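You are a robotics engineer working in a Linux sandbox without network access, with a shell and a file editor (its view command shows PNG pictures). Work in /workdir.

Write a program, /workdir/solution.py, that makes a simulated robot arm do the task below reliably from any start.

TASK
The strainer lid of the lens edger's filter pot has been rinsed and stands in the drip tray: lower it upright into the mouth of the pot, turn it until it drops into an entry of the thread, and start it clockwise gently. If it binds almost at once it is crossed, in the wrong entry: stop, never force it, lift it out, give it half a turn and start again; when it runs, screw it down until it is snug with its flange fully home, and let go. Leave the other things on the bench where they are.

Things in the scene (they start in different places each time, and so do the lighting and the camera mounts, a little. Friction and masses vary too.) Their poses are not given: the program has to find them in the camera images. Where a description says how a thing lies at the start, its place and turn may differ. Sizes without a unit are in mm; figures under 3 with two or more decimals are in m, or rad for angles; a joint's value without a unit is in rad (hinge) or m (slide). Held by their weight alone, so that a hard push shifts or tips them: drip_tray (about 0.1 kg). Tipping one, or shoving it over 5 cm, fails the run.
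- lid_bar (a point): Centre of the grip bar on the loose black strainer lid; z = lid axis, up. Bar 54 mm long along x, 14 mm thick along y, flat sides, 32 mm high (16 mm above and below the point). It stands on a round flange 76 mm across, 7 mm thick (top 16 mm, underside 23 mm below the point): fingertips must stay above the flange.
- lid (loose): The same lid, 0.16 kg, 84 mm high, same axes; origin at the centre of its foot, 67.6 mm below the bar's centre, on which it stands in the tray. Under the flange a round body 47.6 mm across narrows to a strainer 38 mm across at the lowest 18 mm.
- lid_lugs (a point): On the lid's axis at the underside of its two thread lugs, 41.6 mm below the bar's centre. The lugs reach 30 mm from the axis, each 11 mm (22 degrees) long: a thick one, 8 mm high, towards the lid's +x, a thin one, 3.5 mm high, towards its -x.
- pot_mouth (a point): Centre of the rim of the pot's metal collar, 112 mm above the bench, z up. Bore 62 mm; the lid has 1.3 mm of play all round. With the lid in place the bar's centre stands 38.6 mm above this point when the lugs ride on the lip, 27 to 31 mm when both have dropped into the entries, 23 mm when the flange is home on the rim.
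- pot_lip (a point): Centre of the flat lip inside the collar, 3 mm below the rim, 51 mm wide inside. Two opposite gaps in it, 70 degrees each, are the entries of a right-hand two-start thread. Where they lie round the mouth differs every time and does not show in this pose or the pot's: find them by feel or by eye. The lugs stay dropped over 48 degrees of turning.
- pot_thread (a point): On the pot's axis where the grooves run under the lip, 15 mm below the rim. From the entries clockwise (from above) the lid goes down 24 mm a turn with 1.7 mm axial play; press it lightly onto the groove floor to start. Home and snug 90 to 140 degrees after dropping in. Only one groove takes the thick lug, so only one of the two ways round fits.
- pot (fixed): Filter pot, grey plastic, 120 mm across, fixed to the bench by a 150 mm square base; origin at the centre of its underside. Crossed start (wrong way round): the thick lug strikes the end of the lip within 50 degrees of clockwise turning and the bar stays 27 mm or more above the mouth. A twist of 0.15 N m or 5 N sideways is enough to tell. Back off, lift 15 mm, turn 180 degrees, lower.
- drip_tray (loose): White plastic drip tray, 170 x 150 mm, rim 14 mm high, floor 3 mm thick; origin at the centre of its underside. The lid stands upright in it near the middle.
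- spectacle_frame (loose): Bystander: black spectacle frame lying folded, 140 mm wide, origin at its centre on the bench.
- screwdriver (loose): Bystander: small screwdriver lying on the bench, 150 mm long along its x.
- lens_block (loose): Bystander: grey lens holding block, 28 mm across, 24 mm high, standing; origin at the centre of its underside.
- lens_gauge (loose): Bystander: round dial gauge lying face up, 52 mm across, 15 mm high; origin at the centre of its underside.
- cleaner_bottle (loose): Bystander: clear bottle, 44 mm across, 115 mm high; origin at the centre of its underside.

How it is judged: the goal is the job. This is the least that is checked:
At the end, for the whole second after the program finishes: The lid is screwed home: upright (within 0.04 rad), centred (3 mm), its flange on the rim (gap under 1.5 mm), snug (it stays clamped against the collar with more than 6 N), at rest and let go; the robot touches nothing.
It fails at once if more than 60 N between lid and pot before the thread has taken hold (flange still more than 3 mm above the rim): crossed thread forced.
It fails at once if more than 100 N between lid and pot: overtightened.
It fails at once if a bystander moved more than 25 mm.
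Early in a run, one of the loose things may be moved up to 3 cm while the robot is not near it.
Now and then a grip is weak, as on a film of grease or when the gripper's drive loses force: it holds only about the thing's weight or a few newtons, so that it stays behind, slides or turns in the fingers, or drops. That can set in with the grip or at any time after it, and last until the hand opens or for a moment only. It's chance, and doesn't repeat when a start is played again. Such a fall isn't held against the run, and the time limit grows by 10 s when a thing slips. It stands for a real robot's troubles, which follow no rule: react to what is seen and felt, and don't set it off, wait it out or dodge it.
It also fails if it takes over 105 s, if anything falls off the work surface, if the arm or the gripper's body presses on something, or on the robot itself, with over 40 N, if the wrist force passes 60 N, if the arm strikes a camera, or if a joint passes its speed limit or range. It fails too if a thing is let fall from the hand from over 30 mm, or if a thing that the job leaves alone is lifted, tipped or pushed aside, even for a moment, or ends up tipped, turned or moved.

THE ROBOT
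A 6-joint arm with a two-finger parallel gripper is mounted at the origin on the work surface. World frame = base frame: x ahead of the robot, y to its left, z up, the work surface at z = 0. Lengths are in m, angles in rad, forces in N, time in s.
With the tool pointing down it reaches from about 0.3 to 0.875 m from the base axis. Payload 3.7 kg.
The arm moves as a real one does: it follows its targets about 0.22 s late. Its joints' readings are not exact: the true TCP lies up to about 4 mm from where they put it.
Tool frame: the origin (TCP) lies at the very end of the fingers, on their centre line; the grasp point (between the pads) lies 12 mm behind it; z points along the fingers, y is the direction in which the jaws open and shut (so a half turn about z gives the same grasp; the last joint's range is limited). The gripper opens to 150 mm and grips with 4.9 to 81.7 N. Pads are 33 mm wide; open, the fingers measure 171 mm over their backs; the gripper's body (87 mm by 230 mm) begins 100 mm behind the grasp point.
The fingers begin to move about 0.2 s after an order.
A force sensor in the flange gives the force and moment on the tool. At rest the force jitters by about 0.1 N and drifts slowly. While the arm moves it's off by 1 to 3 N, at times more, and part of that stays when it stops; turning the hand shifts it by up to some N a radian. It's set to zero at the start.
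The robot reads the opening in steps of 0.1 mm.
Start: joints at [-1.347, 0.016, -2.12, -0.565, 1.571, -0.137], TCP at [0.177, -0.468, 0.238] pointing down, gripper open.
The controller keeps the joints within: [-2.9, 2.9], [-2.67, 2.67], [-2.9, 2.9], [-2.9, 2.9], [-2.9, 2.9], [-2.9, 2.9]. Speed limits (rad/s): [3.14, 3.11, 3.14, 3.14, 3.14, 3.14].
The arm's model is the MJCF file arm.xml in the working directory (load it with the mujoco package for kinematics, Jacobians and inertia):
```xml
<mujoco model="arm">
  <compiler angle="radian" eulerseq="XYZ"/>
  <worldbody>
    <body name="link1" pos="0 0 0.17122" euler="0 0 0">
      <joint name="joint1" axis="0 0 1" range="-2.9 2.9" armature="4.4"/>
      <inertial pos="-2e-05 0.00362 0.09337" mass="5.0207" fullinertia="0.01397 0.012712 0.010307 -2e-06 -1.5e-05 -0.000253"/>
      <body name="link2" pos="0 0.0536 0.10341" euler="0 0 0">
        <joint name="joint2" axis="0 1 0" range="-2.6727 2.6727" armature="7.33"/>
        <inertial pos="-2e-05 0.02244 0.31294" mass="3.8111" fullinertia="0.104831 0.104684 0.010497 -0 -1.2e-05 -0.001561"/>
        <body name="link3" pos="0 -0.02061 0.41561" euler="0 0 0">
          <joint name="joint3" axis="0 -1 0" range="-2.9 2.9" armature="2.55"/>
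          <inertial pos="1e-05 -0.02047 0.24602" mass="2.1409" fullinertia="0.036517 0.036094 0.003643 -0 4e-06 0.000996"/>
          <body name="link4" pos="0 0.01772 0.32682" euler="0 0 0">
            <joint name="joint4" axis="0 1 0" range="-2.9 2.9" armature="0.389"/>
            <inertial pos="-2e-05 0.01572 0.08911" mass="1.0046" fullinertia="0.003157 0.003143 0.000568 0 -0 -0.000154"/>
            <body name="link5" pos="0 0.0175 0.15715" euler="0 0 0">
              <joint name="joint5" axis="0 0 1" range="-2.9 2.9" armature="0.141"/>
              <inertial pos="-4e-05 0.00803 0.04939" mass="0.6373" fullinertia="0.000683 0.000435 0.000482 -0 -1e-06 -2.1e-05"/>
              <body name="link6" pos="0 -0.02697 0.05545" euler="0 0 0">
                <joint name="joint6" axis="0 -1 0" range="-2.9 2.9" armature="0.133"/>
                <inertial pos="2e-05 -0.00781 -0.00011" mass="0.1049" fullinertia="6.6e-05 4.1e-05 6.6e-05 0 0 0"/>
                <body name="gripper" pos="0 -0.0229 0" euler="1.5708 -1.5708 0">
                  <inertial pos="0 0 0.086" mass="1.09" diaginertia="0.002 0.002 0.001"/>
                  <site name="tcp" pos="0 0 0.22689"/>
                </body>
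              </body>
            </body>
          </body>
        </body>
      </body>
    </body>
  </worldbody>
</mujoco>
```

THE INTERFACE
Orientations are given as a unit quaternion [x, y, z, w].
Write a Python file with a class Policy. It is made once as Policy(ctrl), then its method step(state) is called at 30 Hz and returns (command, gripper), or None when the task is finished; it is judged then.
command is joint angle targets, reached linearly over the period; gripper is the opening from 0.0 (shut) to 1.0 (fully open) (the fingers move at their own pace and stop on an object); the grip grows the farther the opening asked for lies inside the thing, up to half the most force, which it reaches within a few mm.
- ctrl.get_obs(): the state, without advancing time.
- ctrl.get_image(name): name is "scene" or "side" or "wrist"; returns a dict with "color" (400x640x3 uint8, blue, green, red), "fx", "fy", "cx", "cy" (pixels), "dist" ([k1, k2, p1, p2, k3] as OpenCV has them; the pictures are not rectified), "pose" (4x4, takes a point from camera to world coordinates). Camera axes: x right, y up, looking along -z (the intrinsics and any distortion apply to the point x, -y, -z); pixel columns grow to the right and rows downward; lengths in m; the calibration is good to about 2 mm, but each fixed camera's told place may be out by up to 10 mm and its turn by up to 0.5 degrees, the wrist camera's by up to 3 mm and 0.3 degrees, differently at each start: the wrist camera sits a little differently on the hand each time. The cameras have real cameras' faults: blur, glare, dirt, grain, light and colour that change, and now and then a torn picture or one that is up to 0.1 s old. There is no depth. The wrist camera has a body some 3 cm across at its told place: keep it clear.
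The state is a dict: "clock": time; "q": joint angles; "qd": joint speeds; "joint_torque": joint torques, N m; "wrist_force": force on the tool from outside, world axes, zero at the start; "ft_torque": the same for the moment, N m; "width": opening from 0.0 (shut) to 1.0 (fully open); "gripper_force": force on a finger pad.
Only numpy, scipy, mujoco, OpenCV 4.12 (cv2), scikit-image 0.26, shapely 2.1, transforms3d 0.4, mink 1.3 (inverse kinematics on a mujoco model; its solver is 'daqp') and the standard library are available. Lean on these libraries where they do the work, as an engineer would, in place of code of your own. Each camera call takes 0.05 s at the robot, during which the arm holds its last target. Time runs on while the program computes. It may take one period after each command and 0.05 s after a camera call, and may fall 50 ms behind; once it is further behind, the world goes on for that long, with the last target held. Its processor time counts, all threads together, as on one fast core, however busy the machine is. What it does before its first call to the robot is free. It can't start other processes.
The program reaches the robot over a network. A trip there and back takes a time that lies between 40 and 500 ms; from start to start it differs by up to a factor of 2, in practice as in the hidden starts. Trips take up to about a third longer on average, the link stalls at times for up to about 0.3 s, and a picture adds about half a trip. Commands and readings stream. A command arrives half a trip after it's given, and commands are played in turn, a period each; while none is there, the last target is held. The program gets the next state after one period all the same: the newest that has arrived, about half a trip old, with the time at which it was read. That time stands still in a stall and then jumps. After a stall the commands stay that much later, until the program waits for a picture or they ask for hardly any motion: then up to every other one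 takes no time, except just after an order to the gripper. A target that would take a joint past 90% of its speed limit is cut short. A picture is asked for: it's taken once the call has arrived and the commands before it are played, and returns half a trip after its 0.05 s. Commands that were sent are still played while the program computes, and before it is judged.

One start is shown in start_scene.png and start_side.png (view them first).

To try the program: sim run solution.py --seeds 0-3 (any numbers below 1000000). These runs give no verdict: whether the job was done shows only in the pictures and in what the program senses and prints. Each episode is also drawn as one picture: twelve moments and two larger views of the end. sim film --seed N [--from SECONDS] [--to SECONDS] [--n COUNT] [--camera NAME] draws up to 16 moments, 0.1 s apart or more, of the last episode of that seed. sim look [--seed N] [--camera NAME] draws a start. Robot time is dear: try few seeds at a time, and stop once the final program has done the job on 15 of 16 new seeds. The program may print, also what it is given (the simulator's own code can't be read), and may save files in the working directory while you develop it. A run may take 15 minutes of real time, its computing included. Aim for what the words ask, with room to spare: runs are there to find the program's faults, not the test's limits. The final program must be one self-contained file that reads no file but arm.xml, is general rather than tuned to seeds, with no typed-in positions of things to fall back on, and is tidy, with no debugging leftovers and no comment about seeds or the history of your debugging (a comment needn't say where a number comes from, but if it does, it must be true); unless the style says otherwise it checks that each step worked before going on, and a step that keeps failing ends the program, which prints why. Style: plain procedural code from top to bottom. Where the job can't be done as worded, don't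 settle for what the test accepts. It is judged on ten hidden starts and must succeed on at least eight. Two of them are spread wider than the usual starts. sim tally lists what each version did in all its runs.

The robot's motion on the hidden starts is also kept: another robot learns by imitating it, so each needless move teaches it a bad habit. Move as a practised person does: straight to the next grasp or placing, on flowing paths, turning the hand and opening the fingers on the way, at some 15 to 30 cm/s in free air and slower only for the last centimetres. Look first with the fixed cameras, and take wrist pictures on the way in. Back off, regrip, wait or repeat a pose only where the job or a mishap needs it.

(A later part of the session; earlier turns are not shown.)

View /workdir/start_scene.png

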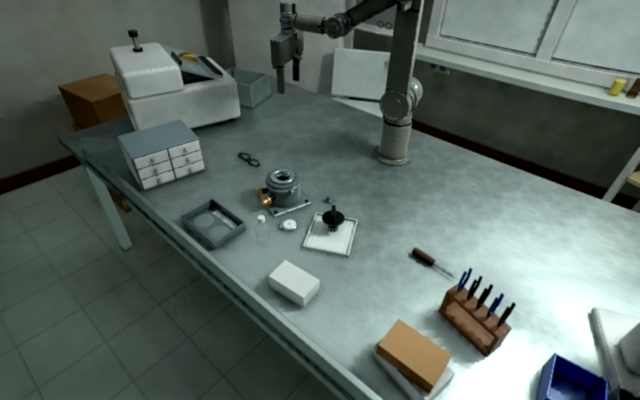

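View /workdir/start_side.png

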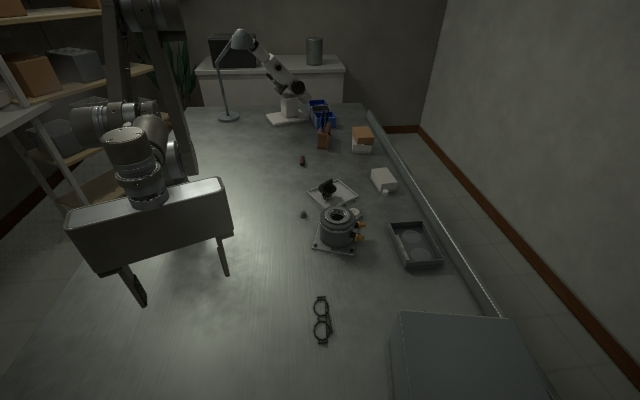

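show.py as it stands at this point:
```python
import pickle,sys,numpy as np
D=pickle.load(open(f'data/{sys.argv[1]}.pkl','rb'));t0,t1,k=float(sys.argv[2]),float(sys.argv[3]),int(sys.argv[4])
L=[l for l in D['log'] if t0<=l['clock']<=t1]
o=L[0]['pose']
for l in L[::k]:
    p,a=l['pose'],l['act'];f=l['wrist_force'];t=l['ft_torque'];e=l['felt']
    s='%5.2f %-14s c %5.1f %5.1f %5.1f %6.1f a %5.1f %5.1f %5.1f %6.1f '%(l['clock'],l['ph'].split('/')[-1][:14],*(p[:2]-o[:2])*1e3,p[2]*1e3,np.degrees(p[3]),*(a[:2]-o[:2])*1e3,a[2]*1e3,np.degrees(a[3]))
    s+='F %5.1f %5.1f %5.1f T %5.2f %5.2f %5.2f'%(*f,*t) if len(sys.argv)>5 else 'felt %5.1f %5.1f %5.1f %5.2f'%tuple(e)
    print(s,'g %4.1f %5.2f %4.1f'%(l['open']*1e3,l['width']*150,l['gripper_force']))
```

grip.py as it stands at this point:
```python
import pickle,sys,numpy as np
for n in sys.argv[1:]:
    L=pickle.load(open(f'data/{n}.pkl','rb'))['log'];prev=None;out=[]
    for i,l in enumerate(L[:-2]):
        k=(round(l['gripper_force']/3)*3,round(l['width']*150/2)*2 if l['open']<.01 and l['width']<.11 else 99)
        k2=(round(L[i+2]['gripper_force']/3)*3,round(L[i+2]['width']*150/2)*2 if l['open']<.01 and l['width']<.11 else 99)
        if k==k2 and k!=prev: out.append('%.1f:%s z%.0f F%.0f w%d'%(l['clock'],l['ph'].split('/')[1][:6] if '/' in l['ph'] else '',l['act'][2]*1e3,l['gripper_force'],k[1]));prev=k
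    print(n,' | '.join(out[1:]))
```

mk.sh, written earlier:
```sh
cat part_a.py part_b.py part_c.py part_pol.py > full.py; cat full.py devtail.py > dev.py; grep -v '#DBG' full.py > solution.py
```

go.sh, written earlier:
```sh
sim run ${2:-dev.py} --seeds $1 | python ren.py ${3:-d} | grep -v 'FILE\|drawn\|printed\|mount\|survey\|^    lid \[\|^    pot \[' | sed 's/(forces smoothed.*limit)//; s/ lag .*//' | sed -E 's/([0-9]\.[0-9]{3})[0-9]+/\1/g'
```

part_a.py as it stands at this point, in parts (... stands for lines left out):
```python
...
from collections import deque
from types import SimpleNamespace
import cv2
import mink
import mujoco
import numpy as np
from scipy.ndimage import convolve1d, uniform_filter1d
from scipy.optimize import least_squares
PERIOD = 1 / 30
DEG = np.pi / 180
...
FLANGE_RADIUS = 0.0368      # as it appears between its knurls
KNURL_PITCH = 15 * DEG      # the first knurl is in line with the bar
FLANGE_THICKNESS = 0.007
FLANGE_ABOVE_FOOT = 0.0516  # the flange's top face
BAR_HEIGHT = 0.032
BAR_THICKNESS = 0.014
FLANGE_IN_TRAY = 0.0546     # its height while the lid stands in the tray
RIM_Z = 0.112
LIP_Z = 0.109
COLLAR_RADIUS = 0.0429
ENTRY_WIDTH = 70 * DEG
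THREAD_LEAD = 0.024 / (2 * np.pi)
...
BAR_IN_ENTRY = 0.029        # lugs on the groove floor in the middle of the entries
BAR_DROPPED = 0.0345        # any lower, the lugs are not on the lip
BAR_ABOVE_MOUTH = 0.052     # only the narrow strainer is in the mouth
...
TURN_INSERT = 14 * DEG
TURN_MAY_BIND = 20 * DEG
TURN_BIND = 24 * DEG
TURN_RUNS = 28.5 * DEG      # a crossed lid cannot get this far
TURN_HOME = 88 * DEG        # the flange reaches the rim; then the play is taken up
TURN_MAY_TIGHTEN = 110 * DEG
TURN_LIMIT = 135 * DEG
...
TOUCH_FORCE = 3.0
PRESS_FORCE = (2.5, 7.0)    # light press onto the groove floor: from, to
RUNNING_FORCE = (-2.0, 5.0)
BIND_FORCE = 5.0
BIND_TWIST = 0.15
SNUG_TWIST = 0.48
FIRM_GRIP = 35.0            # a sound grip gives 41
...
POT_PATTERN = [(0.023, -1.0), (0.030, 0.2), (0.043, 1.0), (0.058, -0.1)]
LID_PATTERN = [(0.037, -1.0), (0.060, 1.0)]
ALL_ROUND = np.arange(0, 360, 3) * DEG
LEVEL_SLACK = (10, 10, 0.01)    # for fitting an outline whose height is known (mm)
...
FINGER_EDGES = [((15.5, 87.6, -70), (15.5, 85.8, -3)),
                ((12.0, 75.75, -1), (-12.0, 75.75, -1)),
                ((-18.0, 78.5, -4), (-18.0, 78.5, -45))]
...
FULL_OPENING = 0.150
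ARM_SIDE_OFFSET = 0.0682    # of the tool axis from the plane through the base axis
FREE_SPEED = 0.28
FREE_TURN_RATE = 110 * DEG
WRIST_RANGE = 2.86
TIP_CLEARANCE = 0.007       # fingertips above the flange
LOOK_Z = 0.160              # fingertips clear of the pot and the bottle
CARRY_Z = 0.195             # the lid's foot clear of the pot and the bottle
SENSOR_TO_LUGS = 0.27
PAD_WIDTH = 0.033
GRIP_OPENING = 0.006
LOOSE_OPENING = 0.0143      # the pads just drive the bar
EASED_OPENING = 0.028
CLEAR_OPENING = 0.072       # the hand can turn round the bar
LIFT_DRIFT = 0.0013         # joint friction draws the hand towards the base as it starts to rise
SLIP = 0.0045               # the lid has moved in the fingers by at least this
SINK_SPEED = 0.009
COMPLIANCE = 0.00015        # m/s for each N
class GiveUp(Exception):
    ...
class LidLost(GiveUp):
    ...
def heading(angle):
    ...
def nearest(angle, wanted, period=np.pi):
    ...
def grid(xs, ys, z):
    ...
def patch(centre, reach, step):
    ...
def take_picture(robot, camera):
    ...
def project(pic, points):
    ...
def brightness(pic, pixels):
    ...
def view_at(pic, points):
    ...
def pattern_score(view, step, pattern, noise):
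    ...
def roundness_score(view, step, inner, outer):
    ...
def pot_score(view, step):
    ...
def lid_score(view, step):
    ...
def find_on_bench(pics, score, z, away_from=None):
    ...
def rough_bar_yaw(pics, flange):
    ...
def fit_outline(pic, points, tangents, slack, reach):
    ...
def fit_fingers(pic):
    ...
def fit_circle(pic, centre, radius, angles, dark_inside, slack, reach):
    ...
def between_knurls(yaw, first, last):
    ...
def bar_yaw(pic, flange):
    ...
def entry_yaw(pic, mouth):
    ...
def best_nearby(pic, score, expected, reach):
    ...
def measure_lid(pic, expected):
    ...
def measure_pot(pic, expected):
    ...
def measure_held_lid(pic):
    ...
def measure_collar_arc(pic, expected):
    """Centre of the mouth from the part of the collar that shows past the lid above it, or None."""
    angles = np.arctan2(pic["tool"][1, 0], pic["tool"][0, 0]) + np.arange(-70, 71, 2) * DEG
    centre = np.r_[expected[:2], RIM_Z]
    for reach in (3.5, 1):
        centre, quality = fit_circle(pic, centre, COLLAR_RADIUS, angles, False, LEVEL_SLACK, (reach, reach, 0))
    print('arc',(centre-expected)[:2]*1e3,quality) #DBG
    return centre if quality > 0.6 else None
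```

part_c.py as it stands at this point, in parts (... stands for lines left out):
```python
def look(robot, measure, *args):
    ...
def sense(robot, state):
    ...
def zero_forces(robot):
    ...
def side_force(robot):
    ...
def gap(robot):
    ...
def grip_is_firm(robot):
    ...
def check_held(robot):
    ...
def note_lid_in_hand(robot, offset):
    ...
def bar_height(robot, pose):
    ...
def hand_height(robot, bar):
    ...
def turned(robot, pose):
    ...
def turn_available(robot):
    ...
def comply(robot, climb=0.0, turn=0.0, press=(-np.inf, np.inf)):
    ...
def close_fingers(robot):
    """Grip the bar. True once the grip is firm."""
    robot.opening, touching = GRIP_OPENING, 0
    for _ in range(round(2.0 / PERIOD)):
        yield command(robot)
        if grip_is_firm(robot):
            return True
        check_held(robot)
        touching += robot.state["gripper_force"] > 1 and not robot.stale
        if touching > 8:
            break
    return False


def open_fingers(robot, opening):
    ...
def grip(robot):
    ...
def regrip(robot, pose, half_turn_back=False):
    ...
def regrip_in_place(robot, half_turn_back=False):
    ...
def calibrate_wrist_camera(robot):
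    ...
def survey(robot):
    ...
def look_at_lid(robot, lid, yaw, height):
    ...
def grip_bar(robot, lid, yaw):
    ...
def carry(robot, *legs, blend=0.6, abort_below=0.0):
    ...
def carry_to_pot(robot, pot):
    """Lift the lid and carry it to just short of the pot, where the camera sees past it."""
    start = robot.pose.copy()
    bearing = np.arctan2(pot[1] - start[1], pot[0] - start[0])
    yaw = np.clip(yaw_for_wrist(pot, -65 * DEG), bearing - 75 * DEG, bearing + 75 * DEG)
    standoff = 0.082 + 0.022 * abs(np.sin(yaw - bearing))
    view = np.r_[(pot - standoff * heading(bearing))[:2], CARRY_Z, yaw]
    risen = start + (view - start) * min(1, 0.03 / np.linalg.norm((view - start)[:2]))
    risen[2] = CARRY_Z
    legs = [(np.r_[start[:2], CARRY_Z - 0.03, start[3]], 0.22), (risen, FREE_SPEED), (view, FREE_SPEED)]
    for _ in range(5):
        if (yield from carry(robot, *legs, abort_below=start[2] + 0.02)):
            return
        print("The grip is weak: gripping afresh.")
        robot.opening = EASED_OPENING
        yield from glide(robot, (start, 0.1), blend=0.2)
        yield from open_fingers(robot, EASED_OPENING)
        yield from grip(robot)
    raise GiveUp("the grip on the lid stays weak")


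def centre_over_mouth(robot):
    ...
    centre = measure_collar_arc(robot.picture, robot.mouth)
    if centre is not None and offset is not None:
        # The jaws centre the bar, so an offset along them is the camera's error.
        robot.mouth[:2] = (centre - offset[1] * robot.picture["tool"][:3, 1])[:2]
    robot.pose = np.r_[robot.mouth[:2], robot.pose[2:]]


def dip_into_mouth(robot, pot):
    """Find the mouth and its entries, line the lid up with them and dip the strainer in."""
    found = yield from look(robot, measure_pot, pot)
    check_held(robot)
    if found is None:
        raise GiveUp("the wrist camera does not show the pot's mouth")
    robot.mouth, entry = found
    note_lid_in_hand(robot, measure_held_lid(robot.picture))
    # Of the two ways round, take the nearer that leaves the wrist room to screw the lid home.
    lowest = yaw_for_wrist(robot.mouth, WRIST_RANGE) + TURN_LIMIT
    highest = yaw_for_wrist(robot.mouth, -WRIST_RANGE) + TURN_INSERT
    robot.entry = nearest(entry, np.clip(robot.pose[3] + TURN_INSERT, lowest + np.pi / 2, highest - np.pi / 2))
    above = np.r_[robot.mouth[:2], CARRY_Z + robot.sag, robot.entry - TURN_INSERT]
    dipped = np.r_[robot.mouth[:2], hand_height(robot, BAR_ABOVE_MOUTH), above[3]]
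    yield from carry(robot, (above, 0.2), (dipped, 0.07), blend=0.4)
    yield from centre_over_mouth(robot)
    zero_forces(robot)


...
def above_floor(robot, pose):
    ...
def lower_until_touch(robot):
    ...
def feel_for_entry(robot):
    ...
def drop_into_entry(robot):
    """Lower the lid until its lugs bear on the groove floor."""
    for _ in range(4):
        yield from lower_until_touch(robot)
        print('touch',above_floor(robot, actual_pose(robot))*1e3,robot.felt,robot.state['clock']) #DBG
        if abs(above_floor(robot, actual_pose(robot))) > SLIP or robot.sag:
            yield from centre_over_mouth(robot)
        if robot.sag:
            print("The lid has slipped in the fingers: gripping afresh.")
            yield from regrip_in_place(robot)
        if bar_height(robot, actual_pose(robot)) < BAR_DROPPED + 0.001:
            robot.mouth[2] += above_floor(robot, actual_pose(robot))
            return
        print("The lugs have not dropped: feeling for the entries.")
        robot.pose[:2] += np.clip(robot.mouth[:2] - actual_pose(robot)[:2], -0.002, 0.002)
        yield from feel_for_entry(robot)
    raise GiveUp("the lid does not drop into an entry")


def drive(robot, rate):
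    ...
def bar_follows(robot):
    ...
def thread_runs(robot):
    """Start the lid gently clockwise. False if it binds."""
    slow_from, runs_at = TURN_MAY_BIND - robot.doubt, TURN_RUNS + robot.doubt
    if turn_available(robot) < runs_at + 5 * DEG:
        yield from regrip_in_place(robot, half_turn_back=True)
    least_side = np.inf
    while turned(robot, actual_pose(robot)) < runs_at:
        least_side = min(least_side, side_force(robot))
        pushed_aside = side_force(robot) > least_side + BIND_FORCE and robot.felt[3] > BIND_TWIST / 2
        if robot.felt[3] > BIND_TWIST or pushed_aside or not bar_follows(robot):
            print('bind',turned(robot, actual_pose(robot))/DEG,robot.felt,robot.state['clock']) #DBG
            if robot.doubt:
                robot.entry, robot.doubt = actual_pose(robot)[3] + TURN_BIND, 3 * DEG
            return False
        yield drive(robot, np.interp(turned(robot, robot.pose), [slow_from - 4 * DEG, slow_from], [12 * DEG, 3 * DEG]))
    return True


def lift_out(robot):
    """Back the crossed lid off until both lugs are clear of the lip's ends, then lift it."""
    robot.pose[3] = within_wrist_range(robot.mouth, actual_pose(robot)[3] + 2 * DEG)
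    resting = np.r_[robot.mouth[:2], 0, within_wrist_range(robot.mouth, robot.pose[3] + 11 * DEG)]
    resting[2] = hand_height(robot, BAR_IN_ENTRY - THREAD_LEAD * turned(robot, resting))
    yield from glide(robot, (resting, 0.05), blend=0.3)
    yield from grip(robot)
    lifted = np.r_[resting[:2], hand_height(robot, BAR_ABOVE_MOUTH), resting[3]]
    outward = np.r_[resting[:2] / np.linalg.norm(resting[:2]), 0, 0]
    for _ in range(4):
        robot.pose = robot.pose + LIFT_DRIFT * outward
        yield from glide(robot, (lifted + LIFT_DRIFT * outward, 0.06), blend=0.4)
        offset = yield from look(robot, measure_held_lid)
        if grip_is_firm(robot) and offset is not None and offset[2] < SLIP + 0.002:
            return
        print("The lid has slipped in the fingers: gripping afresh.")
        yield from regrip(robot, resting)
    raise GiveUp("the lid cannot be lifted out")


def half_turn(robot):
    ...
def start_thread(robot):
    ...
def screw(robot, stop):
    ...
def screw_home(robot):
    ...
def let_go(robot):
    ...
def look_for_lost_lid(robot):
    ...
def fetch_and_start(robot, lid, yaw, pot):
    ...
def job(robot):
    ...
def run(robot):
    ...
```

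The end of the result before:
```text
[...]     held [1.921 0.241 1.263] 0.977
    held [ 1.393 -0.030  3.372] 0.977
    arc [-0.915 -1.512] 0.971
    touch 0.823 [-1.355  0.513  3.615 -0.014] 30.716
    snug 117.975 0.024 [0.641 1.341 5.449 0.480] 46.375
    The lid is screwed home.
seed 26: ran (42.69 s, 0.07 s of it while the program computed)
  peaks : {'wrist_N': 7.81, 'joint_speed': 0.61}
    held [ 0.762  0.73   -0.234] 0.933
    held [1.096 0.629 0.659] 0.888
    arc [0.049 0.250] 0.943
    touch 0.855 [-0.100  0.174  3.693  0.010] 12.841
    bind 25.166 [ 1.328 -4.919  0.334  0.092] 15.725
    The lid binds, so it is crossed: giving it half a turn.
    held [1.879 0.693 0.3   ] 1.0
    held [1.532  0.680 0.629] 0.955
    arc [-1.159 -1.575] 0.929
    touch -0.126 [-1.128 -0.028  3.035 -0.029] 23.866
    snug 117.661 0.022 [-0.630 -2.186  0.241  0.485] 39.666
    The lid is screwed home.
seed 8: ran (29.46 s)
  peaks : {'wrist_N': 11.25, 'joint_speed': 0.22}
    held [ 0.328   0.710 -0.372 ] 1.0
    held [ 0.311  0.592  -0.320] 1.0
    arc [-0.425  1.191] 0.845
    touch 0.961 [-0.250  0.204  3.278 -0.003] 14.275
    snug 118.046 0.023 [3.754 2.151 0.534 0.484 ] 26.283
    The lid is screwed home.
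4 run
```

```bash
cd /workdir; python show.py d_24 13.9 31 7; python show.py d_26 15.4 19.5 6;  python show.py d_26 23.5 41 12; python grip.py d_24
```

```text
13.93 lower_until_to c   0.0   0.0 130.0   33.0 a   0.0   0.0 131.8   33.0 felt  -0.0  -0.0   0.8 -0.00 g  6.0 13.81 40.8
14.18 thread_runs    c  -0.0   0.0 131.3   31.8 a   0.5  -0.1 131.7   33.0 felt  -2.5   0.7   6.7 -0.07 g 14.3 13.81 40.9
14.41 thread_runs    c  -0.1   0.0 131.3   29.3 a   0.9  -0.3 131.7   33.0 felt  -4.6   1.2  10.9 -0.11 g 14.3 13.81 40.9
14.64 thread_runs    c  -0.3   0.0 131.5   27.8 a   1.1  -0.5 131.7   32.5 felt  -2.6  -0.0  11.1 -0.05 g 14.3 13.81 40.8
14.87 thread_runs    c  -0.3   0.0 131.4   26.9 a   0.1  -0.3 130.9   30.4 felt   0.1  -0.0   2.4  0.00 g 14.3 14.28  0.1
15.07 thread_runs    c  -0.3   0.0 131.4   26.2 a  -0.3  -0.1 130.7   28.6 felt   0.1  -0.0   1.7 -0.01 g 14.3 14.28  0.1
15.34 thread_runs    c  -0.3   0.0 131.3   25.5 a  -0.3  -0.1 131.3   27.3 felt  -0.1   0.0   1.7 -0.00 g 14.3 14.28  0.1
15.57 thread_runs    c  -0.3   0.0 131.3   24.8 a  -0.3  -0.1 131.4   26.5 felt  -0.0   0.0   1.4 -0.00 g 14.3 14.28  0.1
15.80 thread_runs    c  -0.3   0.0 131.2   24.1 a  -0.3  -0.1 131.4   25.8 felt   0.0  -0.0   1.5 -0.00 g 14.3 14.28  0.1
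15.99 thread_runs    c  -0.3   0.0 131.2   23.4 a  -0.3  -0.1 131.3   25.2 felt   0.0  -0.0   1.8 -0.01 g 14.3 14.28  0.1
16.27 thread_runs    c  -0.3   0.0 131.1   22.7 a  -0.4  -0.0 131.3   24.4 felt   0.0  -0.0   1.6  0.02 g 14.3 14.28  0.1
16.51 thread_runs    c  -0.3   0.0 131.1   22.0 a  -0.4  -0.0 131.2   23.7 felt   0.1   0.0   1.0  0.01 g 14.3 14.28  0.1
16.73 thread_runs    c  -0.3   0.0 131.1   21.3 a  -0.4  -0.0 131.2   23.0 felt  -0.0   0.0   1.6  0.00 g 14.3 14.28  0.1
16.96 thread_runs    c  -0.3   0.0 131.0   20.6 a  -0.3  -0.1 131.3   22.3 felt  -0.1   0.1   1.5 -0.02 g 14.3 14.28  0.3
17.22 thread_runs    c  -0.3   0.0 131.0   19.9 a  -0.3  -0.0 131.3   21.5 felt  -0.2   0.6   1.1  0.00 g 14.3 14.28  1.2
17.44 thread_runs    c  -0.3   0.0 130.9   19.2 a  -0.3   0.1 131.2   20.9 felt  -0.5   0.9   0.9  0.05 g 14.3 14.40  1.9
17.66 thread_runs    c  -0.3   0.0 130.9   18.5 a  -0.2   0.2 131.1   20.2 felt  -1.6   1.4   2.3  0.08 g 14.3 14.40  3.4
17.91 glide          c  -0.3   0.1 130.9   22.0 a  -0.2   0.2 131.1   19.5 felt  -2.9   2.1   4.8  0.20 g 14.3 14.40  5.7
18.09 glide          c  -0.0   0.0 131.7   32.2 a  -0.2   0.2 131.1   19.0 felt  -4.0   2.6   6.2  0.28 g 14.3 14.51  7.9
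18.35 close_fingers  c   0.0  -0.0 131.7   32.6 a  -0.1   0.2 131.1   19.4 felt  -2.3   2.0   3.9  0.12 g  6.0 14.40  3.3
18.59 open_fingers   c   0.0  -0.0 131.7   32.6 a   0.1  -0.1 131.3   27.4 felt  -0.0   0.1   4.4 -0.03 g 28.0 14.28  1.3
18.84 open_fingers   c   0.0  -0.0 131.7   32.6 a   0.4  -0.2 131.6   31.9 felt  -1.1   0.6   6.3 -0.05 g 28.0 13.81 40.8
19.02 open_fingers   c   0.0  -0.0 131.7   32.6 a   0.4  -0.2 131.6   32.5 felt  -0.8   0.6   6.8 -0.07 g 28.0 13.81 40.8
19.29 close_fingers  c   0.0  -0.0 131.7   32.6 a  -0.0   0.0 131.2   32.6 felt  -0.0  -0.0   1.8  0.01 g  6.0 27.38  0.0
19.48 close_fingers  c   0.0  -0.0 131.7   32.6 a   0.0   0.1 131.3   32.6 felt   0.0  -0.0   2.1 -0.00 g  6.0 27.97  0.0
19.77 close_fingers  c   0.0  -0.0 131.7   32.6 a   0.0   0.1 131.6   32.6 felt  -0.0  -0.0   1.9  0.01 g  6.0 20.89  0.0
19.97 glide          c   1.3  -0.3 133.7   32.6 a   0.1   0.1 131.7   32.6 felt   0.4  -0.1   1.1 -0.00 g  6.0 13.81 40.8
20.19 glide          c   1.3  -0.3 145.7   32.6 a   0.1   0.1 131.7   32.6 felt   0.2  -0.1   1.3  0.00 g  6.0 13.92 31.6
20.48 glide          c   1.3  -0.3 155.0   32.6 a   0.3   0.0 132.2   32.6 felt   0.1  -0.0  -0.4 -0.01 g  6.0 13.92 17.4
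20.67 hold           c   1.3  -0.3 155.6   32.6 a   0.9  -0.2 139.6   32.6 felt   0.1   0.0   0.1 -0.01 g  6.0 13.92 17.4
21.47 open_fingers   c   1.3  -0.3 155.6   32.6 a   1.2  -0.3 155.4   32.6 felt   0.1  -0.0  -0.3 -0.00 g 28.0 13.92 17.4
21.68 open_fingers   c   1.3  -0.3 155.6   32.6 a   1.2  -0.3 155.6   32.6 felt   0.1   0.0  -0.8 -0.01 g 28.0 13.92 17.4
21.88 open_fingers   c   1.3  -0.3 155.6   32.6 a   1.4  -0.3 155.8   32.6 felt   0.1   0.0   0.7 -0.01 g 28.0 18.76  0.0
22.17 glide          c   1.0  -0.2 150.3   32.6 a   1.5  -0.4 156.0   32.6 felt   0.1   0.0   0.9  0.00 g 28.0 27.97  0.0
22.39 glide          c   0.1  -0.0 134.0   32.6 a   1.5  -0.4 156.0   32.6 felt   0.0   0.1   1.0 -0.00 g 28.0 27.97  0.0
22.60 close_fingers  c   0.0  -0.0 131.7   32.6 a   1.9  -0.5 150.4   32.6 felt  -0.0   0.0   1.8 -0.02 g  6.0 27.97  0.0
22.84 close_fingers  c   0.0  -0.0 131.7   32.6 a  -0.3   0.2 134.4   32.6 felt   0.1   0.1   0.7 -0.02 g  6.0 27.97  0.0
23.11 close_fingers  c   0.0  -0.0 131.7   32.6 a   0.2   0.1 132.3   32.6 felt  -0.0  -0.0   2.1 -0.02 g  6.0 19.59  0.0
23.32 glide          c   1.3  -0.3 133.7   32.6 a   0.4  -0.0 132.3   32.6 felt  -1.1   0.4   2.8 -0.01 g  6.0 13.81 40.8
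23.57 glide          c   1.3  -0.3 145.7   32.6 a   0.6  -0.1 132.3   32.6 felt  -3.3   0.9   7.4 -0.06 g  6.0 13.81 40.8
23.80 glide          c   1.3  -0.3 155.0   32.6 a  -0.0   0.0 132.9   32.6 felt  -0.0  -0.0  -1.9  0.01 g  6.0 13.81 40.8
24.02 hold           c   1.3  -0.3 155.6   32.6 a   1.0  -0.3 145.1   32.6 felt  -0.2  -0.3  -2.5  0.02 g  6.0 13.81 40.8
24.57 carry          c   1.3  -0.3 155.6   32.5 a   1.1  -0.3 155.3   32.6 felt   0.0   0.0  -2.5 -0.01 g  6.0 13.81 40.8
24.83 carry          c   1.2  -0.2 155.6   21.1 a   1.2  -0.3 155.5   32.6 felt   0.1   0.0  -2.6 -0.00 g  6.0 13.81 40.8
25.05 carry          c   1.0  -0.2 155.6   -4.0 a   1.3  -0.3 155.6   31.0 felt   0.1  -0.0  -2.2  0.02 g  6.0 13.81 40.8
25.29 carry          c   0.8  -0.2 155.6  -29.7 a   1.4  -0.5 155.9   16.0 felt   0.1  -0.1  -2.8  0.02 g  6.0 13.81 40.8
25.52 carry          c   0.7  -0.1 155.6  -55.4 a   1.5  -0.8 156.2   -6.3 felt  -0.1  -0.0  -1.2 -0.00 g  6.0 13.81 40.8
25.77 carry          c   0.5  -0.1 155.6  -81.0 a   1.4  -1.1 156.3  -31.6 felt  -0.1  -0.0  -0.6 -0.01 g  6.0 13.81 40.8
26.00 carry          c   0.3  -0.1 155.6 -106.7 a   1.1  -1.0 156.2  -56.2 felt  -0.1  -0.1  -2.1 -0.03 g  6.0 13.81 40.8
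26.23 carry          c   0.1  -0.0 155.6 -132.2 a   0.9  -1.0 156.2  -81.0 felt  -0.1  -0.1  -2.0 -0.03 g  6.0 13.81 40.8
26.47 carry          c   0.0  -0.0 155.6 -146.5 a   0.5  -0.9 156.2 -106.6 felt  -0.1  -0.1  -2.5 -0.05 g  6.0 13.81 40.8
26.70 hold           c   0.0  -0.0 155.6 -147.0 a   0.3  -0.8 156.2 -131.2 felt  -0.1  -0.0  -1.2 -0.04 g  6.0 13.81 40.8
27.26 lower_until_to c  -0.9  -1.5 154.7 -147.0 a  -0.4  -0.7 156.2 -146.9 felt  -0.1   0.0  -0.8  0.01 g  6.0 13.81 40.8
27.47 lower_until_to c  -0.9  -1.5 152.6 -147.0 a  -0.3  -0.5 156.2 -147.0 felt  -0.0  -0.0  -0.7  0.02 g  6.0 13.81 40.8
27.70 lower_until_to c  -0.9  -1.5 150.5 -147.0 a  -0.8  -0.6 154.7 -147.0 felt  -0.0   0.0  -0.5  0.01 g  6.0 13.81 40.8
27.96 lower_until_to c  -0.9  -1.5 149.6 -147.0 a  -1.0  -1.2 152.4 -147.0 felt  -0.1   0.1  -0.3  0.00 g  6.0 13.81 40.8
28.14 lower_until_to c  -0.9  -1.5 147.5 -147.0 a  -0.9  -1.4 151.8 -147.0 felt   0.0   0.1   0.4  0.03 g  6.0 13.81 40.8
28.38 lower_until_to c  -0.9  -1.5 145.4 -147.0 a  -1.0  -1.5 150.4 -147.0 felt  -0.1   0.0  -0.5  0.04 g  6.0 13.81 40.8
28.64 lower_until_to c  -0.9  -1.5 143.3 -147.0 a  -0.9  -1.5 148.6 -147.0 felt  -0.0   0.1  -0.5  0.04 g  6.0 13.81 40.8
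28.89 lower_until_to c  -0.9  -1.5 141.2 -147.0 a  -0.9  -1.5 146.3 -147.0 felt   0.0   0.1  -0.4  0.02 g  6.0 13.81 40.8
29.11 lower_until_to c  -0.9  -1.5 139.1 -147.0 a  -0.9  -1.5 144.4 -147.0 felt   0.0   0.1   0.1  0.02 g  6.0 13.81 40.8
29.35 lower_until_to c  -0.9  -1.5 137.0 -147.0 a  -0.9  -1.5 142.2 -147.0 felt   0.0   0.0  -0.3  0.01 g  6.0 13.81 40.8
29.58 lower_until_to c  -0.9  -1.5 134.9 -147.0 a  -0.9  -1.5 140.1 -147.0 felt  -0.0   0.0  -0.6  0.01 g  6.0 13.81 40.8
29.77 lower_until_to c  -0.9  -1.5 133.0 -147.0 a  -0.9  -1.5 138.5 -147.0 felt  -0.0   0.0  -0.6  0.02 g  6.0 13.81 40.8
30.05 lower_until_to c  -0.9  -1.5 132.3 -147.0 a  -0.9  -1.5 135.9 -147.0 felt  -0.0   0.0  -0.6  0.02 g  6.0 13.81 40.8
30.29 lower_until_to c  -0.9  -1.5 131.6 -147.0 a  -1.0  -1.5 133.8 -147.0 felt   0.0   0.0   0.1  0.02 g  6.0 13.81 40.8
30.52 lower_until_to c  -0.9  -1.5 130.9 -147.0 a  -0.9  -1.5 132.7 -147.0 felt   0.0   0.1   0.4  0.03 g  6.0 13.81 40.8
30.72 thread_runs    c  -0.9  -1.5 132.2 -147.4 a  -0.6  -1.6 132.5 -147.0 felt  -1.4   0.5   3.6 -0.01 g 14.3 13.81 40.8
30.99 thread_runs    c  -1.0  -1.5 132.1 -150.1 a  -0.1  -1.7 132.5 -147.0 felt  -4.3   1.1   9.9 -0.08 g 14.3 13.81 40.8
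15.40 thread_runs    c   0.0   0.0 131.0   28.5 a   0.1  -0.1 131.2   29.8 felt   1.0  -3.3  -0.2  0.08 g 14.3 14.40  5.5
15.57 thread_runs    c   0.0  -0.1 130.9   27.9 a   0.2  -0.1 131.2   29.3 felt   1.1  -4.3   0.3  0.06 g 14.3 14.40  6.5
15.80 glide          c   0.0  -0.1 131.0   32.0 a   0.2  -0.2 131.3   28.6 felt   1.5  -5.2  -0.3  0.13 g 14.3 14.51  8.1
16.01 glide          c  -0.0   0.1 132.0   41.4 a   0.3  -0.3 131.3   28.0 felt   1.9  -5.4  -0.9  0.15 g 14.3 14.51  8.9
16.21 close_fingers  c  -0.0   0.1 132.0   41.8 a   0.0   0.6 131.3   32.0 felt   0.5  -1.4   0.2  0.04 g  6.0 14.40  2.5
16.39 close_fingers  c  -0.0   0.1 132.0   41.8 a  -0.0   1.0 131.4   38.7 felt   0.1   0.1   2.6 -0.02 g  6.0 14.28  0.8
16.60 glide          c   1.2   0.6 132.3   41.8 a  -0.2   0.9 131.6   41.3 felt   0.5   0.1   2.2 -0.02 g  6.0 13.81 40.8
16.81 glide          c   1.2   0.6 138.3   41.8 a  -0.3   0.5 131.7   41.8 felt   0.1   0.2   0.7 -0.02 g  6.0 13.81 40.8
16.99 glide          c   1.2   0.6 149.7   41.8 a   0.7   0.6 132.5   41.8 felt  -0.0   0.0   0.5 -0.01 g  6.0 13.81 40.8
17.20 glide          c   1.2   0.6 155.6   41.8 a   0.8   0.6 138.3   41.8 felt   0.0   0.1   0.1 -0.02 g  6.0 13.81 40.8
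17.40 hold           c   1.2   0.6 155.9   41.8 a   1.5   0.7 149.4   41.8 felt   0.0   0.0   0.2  0.02 g  6.0 13.81 40.8
17.58 carry          c   1.2   0.6 155.9   41.8 a   1.5   0.7 154.7   41.8 felt  -0.0   0.2  -0.6 -0.01 g  6.0 13.81 40.8
18.02 carry          c   1.2   0.6 155.9   36.0 a   1.1   0.6 155.6   41.8 felt   0.1   0.1  -0.9  0.00 g  6.0 13.81 40.8
18.22 carry          c   1.0   0.5 155.9   16.2 a   1.2   0.6 155.8   40.7 felt   0.0   0.2  -1.4 -0.00 g  6.0 13.81 40.8
18.43 carry          c   0.9   0.5 155.9   -5.8 a   1.3   0.4 155.9   30.3 felt   0.0   0.0  -0.4  0.01 g  6.0 13.81 40.8
18.62 carry          c   0.7   0.4 155.9  -27.8 a   1.5   0.1 156.1   11.2 felt   0.0   0.0  -0.5  0.01 g  6.0 13.81 40.8
18.82 carry          c   0.6   0.3 155.9  -49.8 a   1.4   0.1 156.1   -8.7 felt   0.1  -0.1  -0.2  0.01 g  6.0 13.81 40.8
19.02 carry          c   0.4   0.3 155.9  -71.8 a   1.1  -0.0 156.1  -30.5 felt   0.1  -0.1  -0.3 -0.02 g  6.0 13.81 40.8
19.22 carry          c   0.3   0.2 155.9  -93.8 a   0.8  -0.1 156.1  -52.4 felt   0.1  -0.1  -0.2 -0.01 g  6.0 13.81 40.8
19.43 carry          c   0.1   0.2 155.9 -115.8 a   0.7  -0.2 156.4  -76.2 felt   0.0  -0.2  -0.7  0.02 g  6.0 13.81 40.8
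23.50 lower_until_to c   0.0   0.0 131.5 -140.0 a   0.0  -0.0 132.6 -140.0 felt  -0.0   0.1   0.4  0.02 g  6.0 13.81 40.8
23.90 open_fingers   c  -0.0   0.0 131.5 -140.0 a   0.3   0.1 131.8 -140.0 felt  -1.5  -0.1   3.7 -0.03 g 72.0 13.81 40.8
24.30 open_fingers   c  -0.0   0.0 131.5 -140.0 a   0.5   0.1 131.6 -140.0 felt   0.1   0.1   1.9 -0.01 g 72.0 24.78  0.0
24.69 glide          c  -0.0   0.0 131.5 -128.5 a  -0.1  -0.0 131.1 -140.0 felt   0.0   0.1   2.0 -0.00 g 72.0 71.74  0.0
25.09 glide          c  -0.0   0.0 131.6  -85.0 a   0.1  -0.3 131.1 -125.0 felt   0.0   0.0   1.5 -0.01 g 72.0 71.98  0.0
25.50 glide          c  -0.0   0.0 131.7  -41.0 a   0.0  -0.8 130.9  -82.5 felt   0.1   0.1   1.3 -0.00 g 72.0 71.98  0.0
25.82 glide          c  -0.0   0.0 131.7    3.0 a  -0.3  -0.7 130.7  -47.7 felt   0.1   0.1   1.9 -0.03 g 72.0 71.98  0.0
26.31 glide          c  -0.0   0.0 131.8   38.8 a  -0.6  -0.1 130.7   -2.8 felt   0.1   0.2   0.8 -0.03 g 72.0 71.98  0.0
26.69 close_fingers  c  -0.0   0.0 131.8   40.0 a  -0.6  -0.1 130.8   32.6 felt   0.1   0.2   1.4 -0.01 g  6.0 71.98  0.0
27.11 close_fingers  c  -0.0   0.0 131.8   40.0 a  -0.2  -0.0 131.4   39.8 felt   0.1   0.3   0.9 -0.03 g  6.0 42.72  0.0
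27.48 thread_runs    c  -0.0   0.0 131.6   37.2 a  -0.1  -0.0 131.7   40.0 felt   0.1  -0.1  -0.5 -0.00 g 14.3 13.81 40.8
27.90 thread_runs    c  -0.0   0.0 131.4   34.5 a   0.1  -0.1 131.8   37.0 felt  -0.0  -0.2   0.3 -0.01 g 14.3 14.28  0.1
28.30 thread_runs    c  -0.0   0.0 131.3   33.2 a   0.1  -0.1 131.8   34.4 felt   0.0  -0.2   0.1  0.01 g 14.3 14.28  0.1
28.68 thread_runs    c  -0.0   0.0 131.3   32.0 a   0.2  -0.1 131.8   33.1 felt  -0.1  -0.1   0.5  0.00 g 14.3 14.28  0.1
29.10 thread_runs    c  -0.0   0.0 131.2   30.8 a   0.2  -0.2 131.3   31.9 felt  -0.0  -0.1   0.4  0.02 g 14.3 14.28  0.2
29.49 thread_runs    c  -0.0   0.0 131.1   29.6 a  -0.0  -0.1 131.1   30.8 felt  -0.1  -0.2   0.3 -0.02 g 14.3 14.28  0.1
29.75 thread_runs    c  -0.0   0.0 131.0   28.6 a  -0.0  -0.0 131.1   30.1 felt  -0.0  -0.1   0.2 -0.00 g 14.3 14.28  0.1
30.27 thread_runs    c  -0.0   0.0 131.0   27.5 a  -0.0  -0.0 131.0   28.8 felt  -0.1  -0.2   0.3  0.00 g 14.3 14.28  0.1
30.70 thread_runs    c  -0.0   0.0 130.9   26.3 a  -0.0  -0.0 131.0   27.7 felt  -0.1  -0.2   0.5  0.00 g 14.3 14.28  0.1
31.10 thread_runs    c  -0.0   0.0 130.8   25.1 a   0.0  -0.0 130.9   26.5 felt  -0.0  -0.1   0.3 -0.02 g 14.3 14.28  0.1
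31.51 screw          c  -0.0   0.0 130.7   23.3 a   0.0  -0.0 130.8   25.3 felt  -0.0  -0.1   0.1  0.03 g 14.3 14.28  0.1
31.88 screw          c  -0.0   0.0 129.9   11.2 a   0.0  -0.0 130.7   23.8 felt   0.0  -0.2   0.6  0.01 g 14.3 14.28  0.1
32.30 screw          c  -0.0   0.0 128.8   -4.8 a   0.0   0.0 130.1   13.6 felt  -0.1  -0.1   0.3  0.00 g 14.3 14.28  0.1
32.71 screw          c  -0.0   0.0 127.7  -20.8 a  -0.1   0.5 129.1   -2.4 felt  -1.5   1.0   2.4 -0.00 g 14.3 14.28  1.6
33.10 screw          c  -0.0   0.0 126.8  -36.8 a  -0.1   0.6 128.1  -18.1 felt  -1.5   0.8   2.2  0.02 g 14.3 14.28  1.1
33.50 screw          c  -0.0   0.0 126.8  -50.4 a  -0.2   0.4 126.9  -34.1 felt  -0.1   0.3   0.2 -0.03 g 14.3 14.28  0.4
33.90 screw          c  -0.0   0.0 126.8  -54.9 a  -0.3   0.5 126.9  -48.3 felt   1.0   1.4   2.2  0.00 g 14.3 14.28  1.4
34.27 screw          c  -0.0   0.1 126.8  -56.3 a  -0.1   0.6 127.0  -54.1 felt   0.4   1.8   2.4  0.04 g 14.3 14.28  1.6
34.67 screw          c  -0.0   0.2 126.8  -57.1 a   0.0   0.6 127.0  -56.0 felt  -0.1   4.1   2.3  0.10 g 14.3 14.40  3.2
35.10 screw          c  -0.0   0.4 126.8  -58.0 a  -0.1   0.7 127.0  -57.0 felt   0.1   4.1   1.6  0.14 g 14.3 14.40  3.4
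35.50 screw          c  -0.0   0.6 126.8  -58.8 a  -0.0   0.8 126.9  -57.8 felt   0.2   4.0   1.6  0.14 g 14.3 14.40  4.0
35.90 screw          c  -0.0   0.8 126.8  -59.5 a  -0.0   0.9 126.9  -58.6 felt   0.6   3.9   0.8  0.19 g 14.3 14.40  4.4
36.31 screw          c  -0.0   1.0 126.8  -60.1 a   0.1   1.0 126.9  -59.4 felt   1.3   3.8   0.3  0.19 g 14.3 14.40  5.2
36.69 screw          c   0.0   1.2 126.8  -60.8 a   0.1   1.1 126.8  -60.1 felt   2.0   3.7  -0.5  0.24 g 14.3 14.40  6.1
37.10 screw          c   0.1   1.4 126.8  -61.3 a   0.2   1.2 126.8  -60.7 felt   2.2   3.6   0.1  0.23 g 14.3 14.40  6.6
37.49 screw          c   0.2   1.5 126.8  -61.9 a   0.3   1.3 126.8  -61.2 felt   2.4   3.3  -1.2  0.28 g 14.3 14.51  6.8
37.91 screw          c   0.3   1.7 126.8  -62.3 a   0.4   1.4 126.7  -61.8 felt   2.4   3.1  -1.1  0.27 g 14.3 14.51  7.4
38.30 screw          c   0.5   1.8 126.8  -62.7 a   0.4   1.4 126.7  -62.3 felt   2.8   2.6  -1.9  0.33 g 14.3 14.51  8.9
38.70 screw          c   0.6   1.9 126.8  -63.1 a   0.4   1.5 126.7  -62.7 felt   2.6   1.5  -1.9  0.38 g 14.3 14.51 10.1
39.08 screw          c   0.7   1.9 126.8  -63.5 a   0.5   1.5 126.7  -63.1 felt   1.0  -0.1  -0.4  0.41 g 14.3 14.51 11.4
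39.51 screw          c   0.7   1.9 126.8  -63.9 a   0.5   1.6 126.7  -63.5 felt  -0.4  -1.6   0.2  0.45 g 14.3 14.63 12.7
39.89 open_fingers   c   0.7   1.9 126.8  -63.7 a   0.6   1.6 126.7  -63.9 felt  -0.4  -2.7  -0.3  0.49 g 28.0 14.63 14.1
40.29 glide          c   0.7   1.9 132.0  -63.7 a   0.7   2.3 126.9  -63.7 felt   0.1  -0.3   0.3 -0.05 g 28.0 27.73  0.0
40.70 glide          c   0.7   1.9 181.7  -63.7 a  -0.3   1.8 130.6  -63.7 felt  -0.0  -0.3  -0.3 -0.05 g 28.0 27.97  0.0
d_24 6.0:fetch_ z62 F41 w14 | 14.1:fetch_ z132 F41 w99 | 14.7:fetch_ z132 F0 w99 | 17.3:fetch_ z131 F2 w99 | 17.8:fetch_ z131 F5 w99 | 18.1:fetch_ z131 F8 w99 | 18.3:fetch_ z131 F4 w14 | 18.4:fetch_ z131 F1 w14 | 18.6:fetch_ z131 F1 w99 | 18.8:fetch_ z132 F41 w99 | 19.1:fetch_ z131 F0 w99 | 19.8:fetch_ z132 F41 w14 | 20.2:fetch_ z132 F18 w14 | 20.9:fetch_ z152 F17 w99 | 21.8:fetch_ z156 F0 w99 | 23.2:fetch_ z132 F41 w14 | 30.7:fetch_ z133 F41 w99 | 31.4:fetch_ z132 F0 w99 | 39.6:screw_ z131 F41 w99 | 40.1:screw_ z131 F0 w99 | 41.5:screw_ z130 F2 w99 | 41.6:screw_ z130 F1 w99 | 41.8:screw_ z130 F2 w99 | 44.8:screw_ z129 F5 w99 | 45.4:screw_ z129 F8 w99 | 45.8:screw_ z129 F11 w99 | 46.5:let_go z129 F14 w99 | 46.9:let_go z129 F0 w99
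```

```bash
cd /workdir; python - <<'E'
s=open('part_a.py').read()
s=s.replace("for reach in (3.5, 1):","for reach in (5, 1):")
open('part_a.py','w').write(s)
s=open('part_c.py').read()
s=s.replace('''touching += robot.state["gripper_force"] > 1 and not robot.stale''','''touching += gap(robot) < LOOSE_OPENING - 0.0001 and not robot.stale''').replace("touching","squeezing")
s=s.replace('''        print("The lid has slipped in the fingers: gripping afresh.")
        yield from regrip(robot, resting)
''','''        print("The grip has given way: setting the lid back and gripping afresh.")
        if offset is not None:
            lowered = resting + [0, 0, offset[2] + 0.004, 0]
            yield from glide(robot, (lowered, 0.05), blend=0.4)
        yield from regrip(robot, resting)
''')
s=s.replace("    yield from centre_over_mouth(robot)\n    zero_forces(robot)\n","    yield from start_sinking(robot)\n")
s=s.replace("def dip_into_mouth",'''def start_sinking(robot):
    """Centre the lid, then zero the forces over the first millimetres down, while it hangs free."""
    yield from centre_over_mouth(robot)
    for _ in range(robot.readings.maxlen + 4):
        robot.pose = robot.pose - [0, 0, SINK_SPEED * PERIOD, 0]
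        yield command(robot)
    zero_forces(robot)


def dip_into_mouth''')
s=s.replace('''        yield drive(robot, np.interp(turned(robot, robot.pose), [slow_from - 4 * DEG, slow_from], [12 * DEG, 3 * DEG]))
''','''        to_go = slow_from - turned(robot, robot.pose)
        yield drive(robot, np.clip(3 * DEG + 2 * to_go, 3 * DEG, 25 * DEG))
''')
s=s.replace("CARRY_Z - 0.03","CARRY_Z - 0.02")
open('part_c.py','w').write(s)
E
cat > clamp.py <<'E'

def let_go(robot):
    yield from open_fingers(robot, EASED_OPENING)
    robot.pose[3]+=1.0*DEG
    yield from hold(robot,1.2); zero_forces(robot)
    robot.opening=.0148;yield from hold(robot,.6); tr=[]
    for i in range(130):
        yield comply(robot,turn=-1.7*DEG); tr.append(robot.felt[3])
    print('LOOSEN',np.convolve(tr,np.ones(5)/5,'valid')[::6].round(2))
E
cat > fault.py <<'E'

# fault injection: loosen the grip for a while in a given phase
_P2=Policy
class Policy(_P2):
    n=0;done=False
    def step(s,st):
        r=_P2.step(s,st)
        if r is None or not s.log: return r
        l=s.log[-1]
        if not s.done and (s.n or eval(TRIG)):
            if s.n==0: print('INJECT',st['clock'],l['act'])
            s.n+=1;s.done=s.n>=TICKS
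            return r[0],WIDTH/.15
        return r
E
sh mk.sh
mkf(){ cat full.py $5 clamp.py devtail.py > $1; echo "TRIG=\"$2\";TICKS=$3;WIDTH=$4" >> $1; cat fault.py >> $1; }
cat > wrong.py <<'E'

_ey=entry_yaw
def entry_yaw(p,m): return _ey(p,m)+80*DEG
E
mkf f1.py "'carry_to_pot' in l['ph']" 20 .016
mkf f2.py "'dip_into' in l['ph'] and l['pose'][2]<.188" 14 .016
mkf f3.py "'dip_into' in l['ph'] and l['pose'][2]<.157" 12 .016
mkf f4.py "False" 0 0 wrong.py
(sh go.sh 25 f1.py f > o1 &  sh go.sh 22 f2.py f > o2 & sh go.sh 6 f3.py f > o3 & sh go.sh 26 f4.py f >o4; wait); cat o1 o2 o3 o4
```

```text
seed 25: ran (53.28 s)
  peaks : {'wrist_N': 7.48, 'joint_speed': 0.61}
    INJECT 4.925 [ 0.521 -0.309   0.062  0.706]
    The lid has slipped out of the fingers: looking for it.
    6.033 [ 0.522 -0.304  0.152  0.714]
    held [0.053 0.363 0.160] 0.977
    held [-0.220 -0.012  2.526] 0.977
    arc [-0.235  0.633 ] 0.985
    touch 0.621 [-0.7     0.074  3.294 -0.000] 17.716
    bind 26.028 [3.301 1.042 0.084  0.154] 20.9
    The lid binds, so it is crossed: giving it half a turn.
    held [-0.481  -0.020  1.425] 0.977
    held [-0.348  0.212  1.673] 1.0
    arc [-0.137 -2.883] 0.943
    touch -0.414 [-0.470  0.318  3.588  0.001] 29.325
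    snug 117.418 0.022 [-1.483  2.173  0.422  0.487] 45.158
    LOOSEN [-0.    0.    0.   -0.   -0.01 -0.04 -0.06 -0.07 -0.1  -0.21 -0.31 -0.27 -0.16 -0.04 -0.02 -0.01 -0.01  0.   -0.   -0.   -0.02]
    The lid is screwed home.
1 run
seed 22: ran (33.29 s, 0.06 s of it while the program computed)
  peaks : {'wrist_N': 9.04, 'joint_speed': 0.49}
    held [0.496 0.331 1.073] 1.0
    INJECT 9.441 [ 0.617 -0.000  0.195 -0.171]
    held [ 3.396  1.515 18.234] 0.844
    The lid has slipped out of the fingers: looking for it.
    10.391 [ 0.642 -0.045  0.156 -0.558]
    touch 2.529 [-1.497 -0.392   3.715 -0.031 ] 13.65
    snug 117.398 0.022 [-4.907  -0.729  5.474  0.480] 25.183
    LOOSEN [-0.02 -0.01  0.   -0.01  0.    0.01  0.01 -0.01 -0.07 -0.19 -0.31 -0.36 -0.27 -0.16 -0.1  -0.06 -0.05 -0.02 -0.01 -0.02 -0.02]
    The lid is screwed home.
1 run
seed 6: ran (45.5 s, 0.08 s of it while the program computed)
  peaks : {'wrist_N': 10.23, 'joint_speed': 0.66}
    held [0.692 0.426 1.030] 0.911
    INJECT 10.141 [0.590 0.258 0.184  0.113]
    held [ 1.246   1.421 22.672 ] 0.955
    arc [ 1.220 -1.543] 0.816
    The lid has slipped out of the fingers: looking for it.
    11.341 [0.590 0.259 0.154 0.087]
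    touch 2.533 [-1.197 -0.613  3.301 -0.022] 14.508
    bind 24.911 [-0.338  2.090 -0.939  0.151] 17.466
    The lid binds, so it is crossed: giving it half a turn.
    held [0.746 0.351 2.062] 0.977
    held [0.34   0.125 1.683] 0.955
    arc [-2.002  0.621] 1.0
    touch -0.171 [-0.692  0.194  3.201 -0.012] 25.8
    snug 116.736 0.022 [-4.074 -2.273  4.950  0.481] 37.275
    LOOSEN [-0.01 -0.   -0.    0.01  0.    0.01  0.    0.01 -0.05 -0.18 -0.32 -0.31 -0.27 -0.2  -0.09 -0.03 -0.02  0.    0.01 -0.01  0.01]
    The lid is screwed home.
1 run
seed 26: ran (70.38 s, 0.06 s of it while the program computed)
  peaks : {'wrist_N': 26.7, 'joint_speed': 0.61}
    held [ 0.826  0.750 -0.285 ] 0.955
    held [0.663 0.504 0.318] 0.977
    arc [-0.217  0.853] 1.0
    touch 11.841 [-2.740  0.188   7.348  0.05  ] 11.366
    held [0.823 0.492  0.018] 0.977
    arc [0.413 0.3   ] 1.0
    The lugs have not dropped: feeling for the entries.
    touch 1.747 [1.934 2.370 4.165 0.017] 22.45
    bind 35.946 [ 2.860 -4.244  4.886  0.079] 35.083
    The lid binds, so it is crossed: giving it half a turn.
    held [1.477  0.781 0.341] 0.977
    held [ 1.370  0.778 -0.174] 0.933
    arc [-0.944 -1.614] 0.873
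    touch -1.170 [-1.035 -0.051   3.155  0.000] 43.533
    snug 117.314 0.022 [-0.946  0.869  0.322  0.481] 62.158
    LOOSEN [-0.01  0.    0.02  0.01  0.    0.01  0.01 -0.   -0.04 -0.17 -0.27 -0.26 -0.25 -0.19 -0.08 -0.01  0.   -0.02 -0.01 -0.02  0.  ]
    The lid is screwed home.
1 run
```

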